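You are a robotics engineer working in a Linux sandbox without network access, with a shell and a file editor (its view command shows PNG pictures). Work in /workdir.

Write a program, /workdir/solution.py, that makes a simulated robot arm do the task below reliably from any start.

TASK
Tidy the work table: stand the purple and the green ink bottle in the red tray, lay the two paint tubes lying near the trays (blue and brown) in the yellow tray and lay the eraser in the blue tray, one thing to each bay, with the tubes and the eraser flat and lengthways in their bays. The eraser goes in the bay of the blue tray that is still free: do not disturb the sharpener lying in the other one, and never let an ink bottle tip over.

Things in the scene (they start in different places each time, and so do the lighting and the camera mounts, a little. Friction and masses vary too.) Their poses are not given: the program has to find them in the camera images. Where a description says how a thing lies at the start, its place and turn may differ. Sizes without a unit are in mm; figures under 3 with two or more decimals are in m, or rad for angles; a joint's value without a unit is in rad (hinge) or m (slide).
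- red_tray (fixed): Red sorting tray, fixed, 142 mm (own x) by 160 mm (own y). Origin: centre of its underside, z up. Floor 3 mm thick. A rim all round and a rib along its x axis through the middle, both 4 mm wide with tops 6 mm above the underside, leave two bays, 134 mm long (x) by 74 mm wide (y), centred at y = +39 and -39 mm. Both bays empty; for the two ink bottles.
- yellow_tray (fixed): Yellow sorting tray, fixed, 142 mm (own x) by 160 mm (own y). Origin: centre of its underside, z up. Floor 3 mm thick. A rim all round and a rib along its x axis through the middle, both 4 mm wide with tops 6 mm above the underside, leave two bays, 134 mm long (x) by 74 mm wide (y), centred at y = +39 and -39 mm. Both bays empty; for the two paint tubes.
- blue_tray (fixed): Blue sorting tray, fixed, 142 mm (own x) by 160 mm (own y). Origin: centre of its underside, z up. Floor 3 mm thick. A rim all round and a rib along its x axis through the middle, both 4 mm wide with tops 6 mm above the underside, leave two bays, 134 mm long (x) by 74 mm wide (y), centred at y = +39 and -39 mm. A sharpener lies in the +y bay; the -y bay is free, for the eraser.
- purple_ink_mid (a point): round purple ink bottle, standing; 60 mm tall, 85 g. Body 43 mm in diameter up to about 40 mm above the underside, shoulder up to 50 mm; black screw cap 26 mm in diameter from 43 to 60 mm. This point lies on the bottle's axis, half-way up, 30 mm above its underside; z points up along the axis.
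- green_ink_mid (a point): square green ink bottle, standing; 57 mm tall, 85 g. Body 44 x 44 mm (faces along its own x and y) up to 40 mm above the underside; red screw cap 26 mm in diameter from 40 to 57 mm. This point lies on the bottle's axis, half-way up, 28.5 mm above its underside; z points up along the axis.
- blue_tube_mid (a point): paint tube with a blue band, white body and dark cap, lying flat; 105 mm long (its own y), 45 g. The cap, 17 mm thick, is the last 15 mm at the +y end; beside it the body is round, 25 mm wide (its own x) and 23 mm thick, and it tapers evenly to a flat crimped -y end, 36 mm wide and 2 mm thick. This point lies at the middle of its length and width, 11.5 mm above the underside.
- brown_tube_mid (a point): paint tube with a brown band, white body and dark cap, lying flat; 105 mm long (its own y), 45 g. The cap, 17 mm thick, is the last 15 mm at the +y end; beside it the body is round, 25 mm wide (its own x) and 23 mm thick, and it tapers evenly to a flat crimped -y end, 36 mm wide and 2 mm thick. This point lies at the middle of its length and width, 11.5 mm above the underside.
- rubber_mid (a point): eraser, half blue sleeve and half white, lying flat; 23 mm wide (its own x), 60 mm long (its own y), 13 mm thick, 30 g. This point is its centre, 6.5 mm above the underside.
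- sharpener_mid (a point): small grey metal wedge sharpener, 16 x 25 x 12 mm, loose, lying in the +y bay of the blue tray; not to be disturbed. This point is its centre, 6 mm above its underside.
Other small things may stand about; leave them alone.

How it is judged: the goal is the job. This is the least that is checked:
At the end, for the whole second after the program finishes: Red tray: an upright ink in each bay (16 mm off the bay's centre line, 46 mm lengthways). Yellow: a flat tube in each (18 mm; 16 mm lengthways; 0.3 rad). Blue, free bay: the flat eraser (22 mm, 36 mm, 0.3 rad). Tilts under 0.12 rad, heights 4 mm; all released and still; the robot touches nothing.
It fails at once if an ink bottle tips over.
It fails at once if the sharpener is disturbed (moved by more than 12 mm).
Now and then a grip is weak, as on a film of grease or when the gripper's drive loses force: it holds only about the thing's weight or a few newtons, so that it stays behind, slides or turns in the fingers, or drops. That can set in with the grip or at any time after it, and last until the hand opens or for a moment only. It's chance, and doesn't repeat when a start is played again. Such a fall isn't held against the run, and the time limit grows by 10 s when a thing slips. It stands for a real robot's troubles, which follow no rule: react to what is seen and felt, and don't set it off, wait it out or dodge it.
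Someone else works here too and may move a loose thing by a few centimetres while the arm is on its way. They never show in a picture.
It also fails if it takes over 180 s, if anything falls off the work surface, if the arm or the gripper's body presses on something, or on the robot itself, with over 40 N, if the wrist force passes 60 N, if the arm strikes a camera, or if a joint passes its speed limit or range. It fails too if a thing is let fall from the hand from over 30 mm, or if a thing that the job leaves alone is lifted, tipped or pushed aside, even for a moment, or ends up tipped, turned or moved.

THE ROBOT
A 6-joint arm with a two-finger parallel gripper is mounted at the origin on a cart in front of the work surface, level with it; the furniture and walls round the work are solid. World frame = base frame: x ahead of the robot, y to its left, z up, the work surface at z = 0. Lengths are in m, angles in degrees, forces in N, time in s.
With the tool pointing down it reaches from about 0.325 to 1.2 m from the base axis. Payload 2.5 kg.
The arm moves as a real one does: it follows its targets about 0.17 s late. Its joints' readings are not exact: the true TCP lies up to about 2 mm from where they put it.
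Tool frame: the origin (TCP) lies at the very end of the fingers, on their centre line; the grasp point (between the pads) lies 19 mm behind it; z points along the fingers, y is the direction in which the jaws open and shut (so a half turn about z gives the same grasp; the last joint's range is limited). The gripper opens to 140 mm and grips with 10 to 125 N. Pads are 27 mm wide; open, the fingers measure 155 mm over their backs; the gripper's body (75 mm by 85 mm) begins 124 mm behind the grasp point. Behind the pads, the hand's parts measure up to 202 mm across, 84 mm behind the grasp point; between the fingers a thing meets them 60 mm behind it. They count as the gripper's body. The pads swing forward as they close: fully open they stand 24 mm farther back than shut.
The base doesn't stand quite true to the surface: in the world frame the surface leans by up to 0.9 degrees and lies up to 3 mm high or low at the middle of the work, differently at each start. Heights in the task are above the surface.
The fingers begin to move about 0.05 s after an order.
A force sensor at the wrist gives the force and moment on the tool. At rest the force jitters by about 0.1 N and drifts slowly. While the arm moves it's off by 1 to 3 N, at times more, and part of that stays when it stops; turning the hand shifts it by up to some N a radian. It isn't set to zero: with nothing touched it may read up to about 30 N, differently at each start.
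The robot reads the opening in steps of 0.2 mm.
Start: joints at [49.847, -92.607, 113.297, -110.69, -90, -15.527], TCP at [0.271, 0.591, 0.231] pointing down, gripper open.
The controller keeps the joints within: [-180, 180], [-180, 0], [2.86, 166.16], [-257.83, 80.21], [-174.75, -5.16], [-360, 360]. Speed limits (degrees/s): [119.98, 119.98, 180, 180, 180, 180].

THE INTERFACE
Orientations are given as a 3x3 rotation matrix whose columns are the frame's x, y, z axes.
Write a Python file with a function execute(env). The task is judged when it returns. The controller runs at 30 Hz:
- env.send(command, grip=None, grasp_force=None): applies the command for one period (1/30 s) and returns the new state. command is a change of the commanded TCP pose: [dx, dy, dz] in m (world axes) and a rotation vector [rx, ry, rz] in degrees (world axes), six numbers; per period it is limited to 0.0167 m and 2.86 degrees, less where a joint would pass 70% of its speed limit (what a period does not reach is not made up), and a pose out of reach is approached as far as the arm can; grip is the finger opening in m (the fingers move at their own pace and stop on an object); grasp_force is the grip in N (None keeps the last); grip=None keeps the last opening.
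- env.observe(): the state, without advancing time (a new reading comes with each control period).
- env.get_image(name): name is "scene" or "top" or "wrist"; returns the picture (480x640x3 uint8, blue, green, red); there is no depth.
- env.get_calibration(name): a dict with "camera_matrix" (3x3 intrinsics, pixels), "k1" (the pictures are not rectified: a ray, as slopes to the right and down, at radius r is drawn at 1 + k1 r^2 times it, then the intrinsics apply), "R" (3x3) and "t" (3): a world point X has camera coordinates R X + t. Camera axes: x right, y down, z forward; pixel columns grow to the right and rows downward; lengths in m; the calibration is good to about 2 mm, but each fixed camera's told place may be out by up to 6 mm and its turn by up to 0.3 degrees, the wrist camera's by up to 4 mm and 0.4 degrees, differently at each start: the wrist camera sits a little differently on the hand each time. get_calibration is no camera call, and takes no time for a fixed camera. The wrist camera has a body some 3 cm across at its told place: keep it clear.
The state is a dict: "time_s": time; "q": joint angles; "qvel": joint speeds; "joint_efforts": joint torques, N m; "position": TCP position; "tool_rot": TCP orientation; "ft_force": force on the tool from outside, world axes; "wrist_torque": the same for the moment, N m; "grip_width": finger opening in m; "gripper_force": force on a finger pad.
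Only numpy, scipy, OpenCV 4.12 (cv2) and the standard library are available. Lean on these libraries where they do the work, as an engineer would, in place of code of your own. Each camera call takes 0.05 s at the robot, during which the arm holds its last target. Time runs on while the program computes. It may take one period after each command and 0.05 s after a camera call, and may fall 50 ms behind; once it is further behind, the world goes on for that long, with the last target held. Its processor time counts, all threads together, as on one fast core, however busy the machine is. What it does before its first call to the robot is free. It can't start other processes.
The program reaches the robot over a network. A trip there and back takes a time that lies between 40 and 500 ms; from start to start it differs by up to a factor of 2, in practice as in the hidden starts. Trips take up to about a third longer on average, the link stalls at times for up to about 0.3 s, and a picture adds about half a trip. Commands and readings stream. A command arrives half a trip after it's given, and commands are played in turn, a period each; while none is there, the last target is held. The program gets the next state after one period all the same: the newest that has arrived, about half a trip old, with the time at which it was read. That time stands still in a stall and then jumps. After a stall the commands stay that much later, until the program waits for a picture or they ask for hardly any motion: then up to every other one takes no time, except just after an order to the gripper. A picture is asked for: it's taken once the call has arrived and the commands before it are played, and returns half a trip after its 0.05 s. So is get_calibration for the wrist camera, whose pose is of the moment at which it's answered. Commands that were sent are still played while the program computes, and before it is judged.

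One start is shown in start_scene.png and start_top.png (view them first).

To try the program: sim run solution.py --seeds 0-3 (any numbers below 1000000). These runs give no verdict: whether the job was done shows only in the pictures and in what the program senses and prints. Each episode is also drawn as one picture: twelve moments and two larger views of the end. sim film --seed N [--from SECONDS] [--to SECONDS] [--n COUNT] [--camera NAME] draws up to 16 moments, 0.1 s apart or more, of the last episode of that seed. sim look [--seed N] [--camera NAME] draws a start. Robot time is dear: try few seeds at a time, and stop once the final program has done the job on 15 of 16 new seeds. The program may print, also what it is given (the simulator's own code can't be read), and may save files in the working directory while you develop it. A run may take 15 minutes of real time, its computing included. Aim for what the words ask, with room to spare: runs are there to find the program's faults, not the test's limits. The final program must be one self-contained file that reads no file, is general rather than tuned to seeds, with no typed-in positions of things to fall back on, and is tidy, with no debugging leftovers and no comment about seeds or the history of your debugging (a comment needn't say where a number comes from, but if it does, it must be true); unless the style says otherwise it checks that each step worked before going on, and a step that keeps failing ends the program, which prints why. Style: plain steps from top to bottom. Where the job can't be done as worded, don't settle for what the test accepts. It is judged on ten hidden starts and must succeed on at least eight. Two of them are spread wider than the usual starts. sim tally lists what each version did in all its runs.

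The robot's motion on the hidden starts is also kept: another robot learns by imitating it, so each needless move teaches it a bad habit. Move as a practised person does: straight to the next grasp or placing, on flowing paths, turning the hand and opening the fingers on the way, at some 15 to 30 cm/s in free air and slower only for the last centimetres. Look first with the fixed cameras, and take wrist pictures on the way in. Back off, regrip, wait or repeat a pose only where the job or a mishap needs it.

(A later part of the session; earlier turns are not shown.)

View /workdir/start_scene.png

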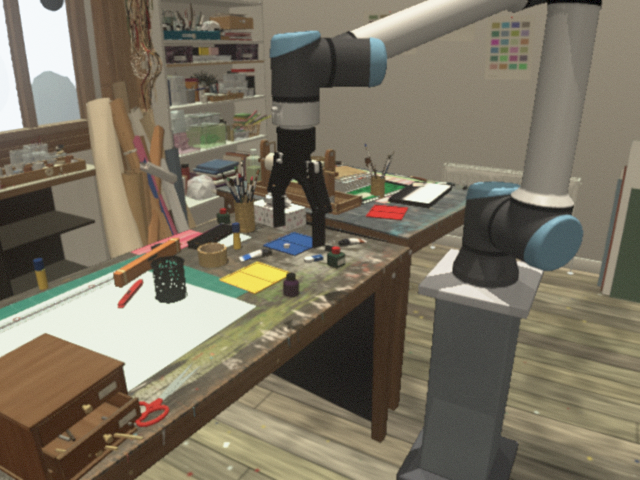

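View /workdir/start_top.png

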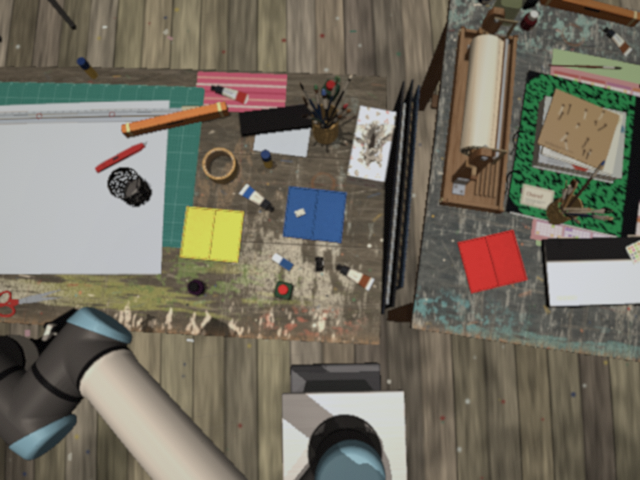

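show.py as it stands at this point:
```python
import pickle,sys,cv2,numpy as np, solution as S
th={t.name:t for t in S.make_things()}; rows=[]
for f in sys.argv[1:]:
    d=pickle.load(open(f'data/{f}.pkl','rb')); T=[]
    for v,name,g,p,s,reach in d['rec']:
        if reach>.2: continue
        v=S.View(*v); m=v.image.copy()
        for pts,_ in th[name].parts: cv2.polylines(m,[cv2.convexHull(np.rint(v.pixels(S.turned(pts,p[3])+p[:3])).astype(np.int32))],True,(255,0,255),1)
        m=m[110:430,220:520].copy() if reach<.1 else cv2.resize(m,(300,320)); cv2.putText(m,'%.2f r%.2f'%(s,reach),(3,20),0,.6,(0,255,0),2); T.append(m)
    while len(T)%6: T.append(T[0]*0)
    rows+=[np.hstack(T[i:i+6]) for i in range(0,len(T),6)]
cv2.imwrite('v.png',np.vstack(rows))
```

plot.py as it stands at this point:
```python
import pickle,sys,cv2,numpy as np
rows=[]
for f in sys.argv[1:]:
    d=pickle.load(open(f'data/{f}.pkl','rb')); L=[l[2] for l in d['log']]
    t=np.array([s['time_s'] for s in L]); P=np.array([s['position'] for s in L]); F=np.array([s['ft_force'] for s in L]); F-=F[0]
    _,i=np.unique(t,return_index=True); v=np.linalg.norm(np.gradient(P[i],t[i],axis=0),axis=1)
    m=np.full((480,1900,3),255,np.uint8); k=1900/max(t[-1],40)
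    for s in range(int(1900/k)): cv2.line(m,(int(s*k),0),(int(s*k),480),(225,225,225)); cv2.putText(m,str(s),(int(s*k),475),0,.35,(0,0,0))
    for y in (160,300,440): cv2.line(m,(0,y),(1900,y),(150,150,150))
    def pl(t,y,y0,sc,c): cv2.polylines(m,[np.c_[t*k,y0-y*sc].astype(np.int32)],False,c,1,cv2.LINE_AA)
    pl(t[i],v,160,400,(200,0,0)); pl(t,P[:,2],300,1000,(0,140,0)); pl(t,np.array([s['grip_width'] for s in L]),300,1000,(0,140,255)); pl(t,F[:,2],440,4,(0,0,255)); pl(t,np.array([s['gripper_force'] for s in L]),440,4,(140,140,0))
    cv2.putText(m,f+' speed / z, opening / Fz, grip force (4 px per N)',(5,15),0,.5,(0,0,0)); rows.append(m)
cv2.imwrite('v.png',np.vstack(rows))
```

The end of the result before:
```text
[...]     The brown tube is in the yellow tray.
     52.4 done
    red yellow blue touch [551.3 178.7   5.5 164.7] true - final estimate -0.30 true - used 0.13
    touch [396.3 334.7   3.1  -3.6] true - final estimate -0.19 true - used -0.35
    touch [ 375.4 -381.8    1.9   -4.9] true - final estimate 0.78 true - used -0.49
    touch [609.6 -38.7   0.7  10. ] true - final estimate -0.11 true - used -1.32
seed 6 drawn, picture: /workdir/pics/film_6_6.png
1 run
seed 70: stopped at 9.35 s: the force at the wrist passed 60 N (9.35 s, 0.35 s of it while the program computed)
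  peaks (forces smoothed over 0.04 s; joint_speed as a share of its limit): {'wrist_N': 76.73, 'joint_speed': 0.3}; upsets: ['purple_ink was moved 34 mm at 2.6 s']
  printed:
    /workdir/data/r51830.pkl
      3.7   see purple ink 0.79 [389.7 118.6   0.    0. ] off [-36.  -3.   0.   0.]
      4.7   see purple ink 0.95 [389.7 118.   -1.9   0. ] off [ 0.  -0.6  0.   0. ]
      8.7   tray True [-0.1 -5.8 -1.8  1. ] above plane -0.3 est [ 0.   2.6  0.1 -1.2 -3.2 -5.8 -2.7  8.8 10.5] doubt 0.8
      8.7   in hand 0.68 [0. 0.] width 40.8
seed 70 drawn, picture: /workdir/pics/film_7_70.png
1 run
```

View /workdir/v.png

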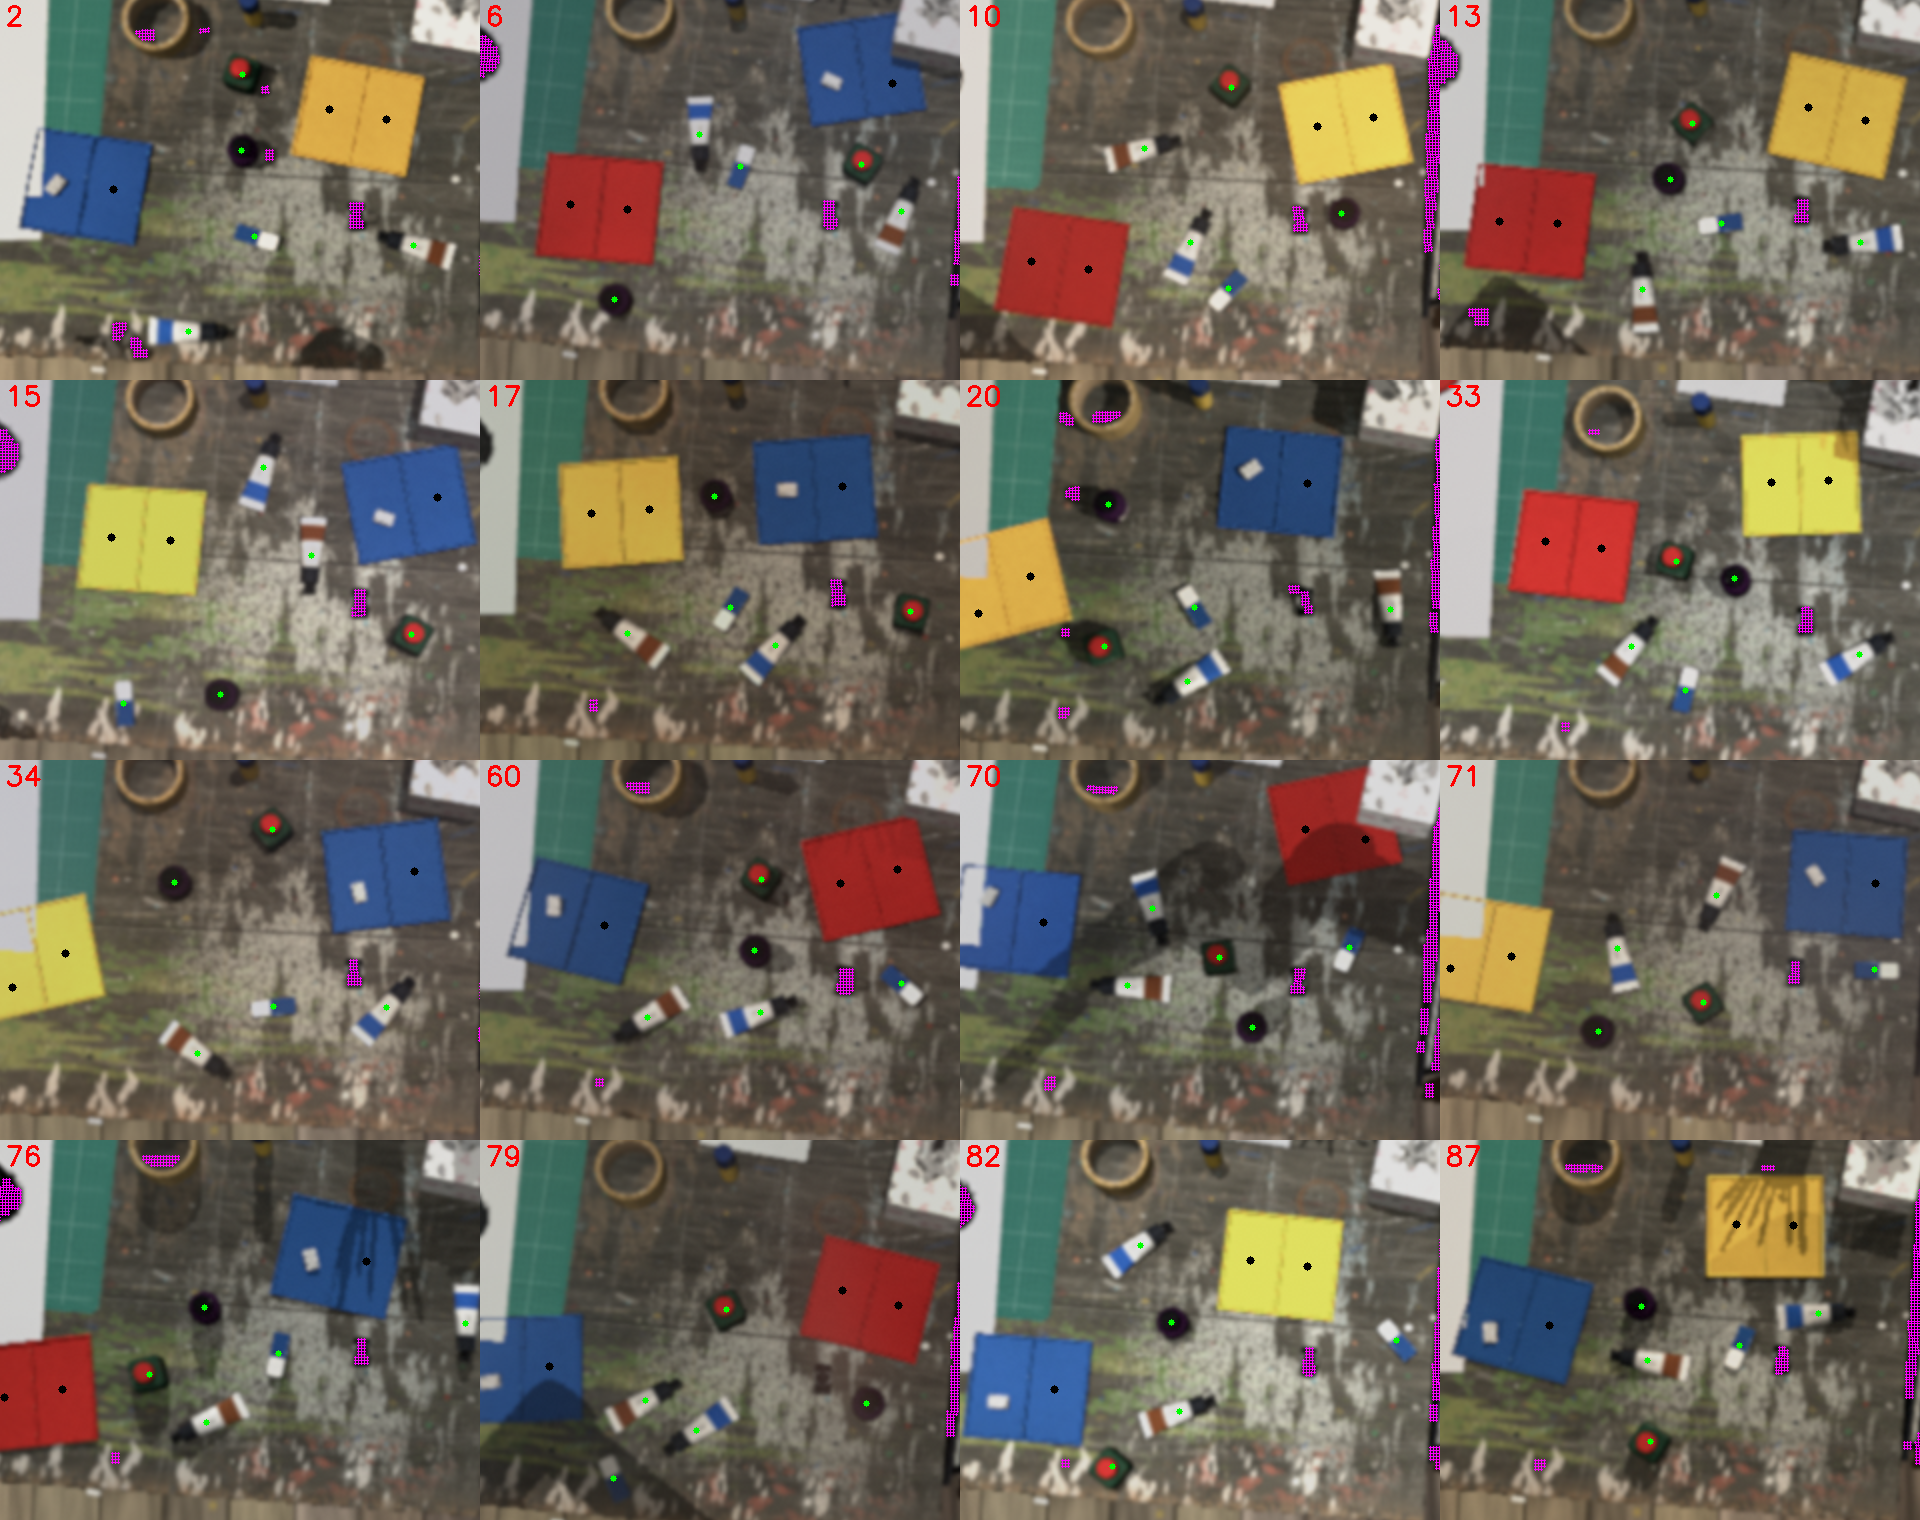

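```bash
cd /workdir; python3 show.py r04404; cp v.png v2.png; python3 plot.py r04404; cp v.png v3.png; ls data; sim film --seed 70 --from 8.2 --to 9.35 --n 6 --camera wrist;  sim film --seed 6 --from 35.5 --to 43 --n 16 --camera wrist
```

View /workdir/pics/film_7_70.png

View /workdir/v2.png

View /workdir/v3.png

```text
p0.pkl
probe2.pkl
r04404.pkl
r51830.pkl
r72287.pkl
picture: /workdir/pics/part_0_70.png
picture: /workdir/pics/part_1_6.png
```

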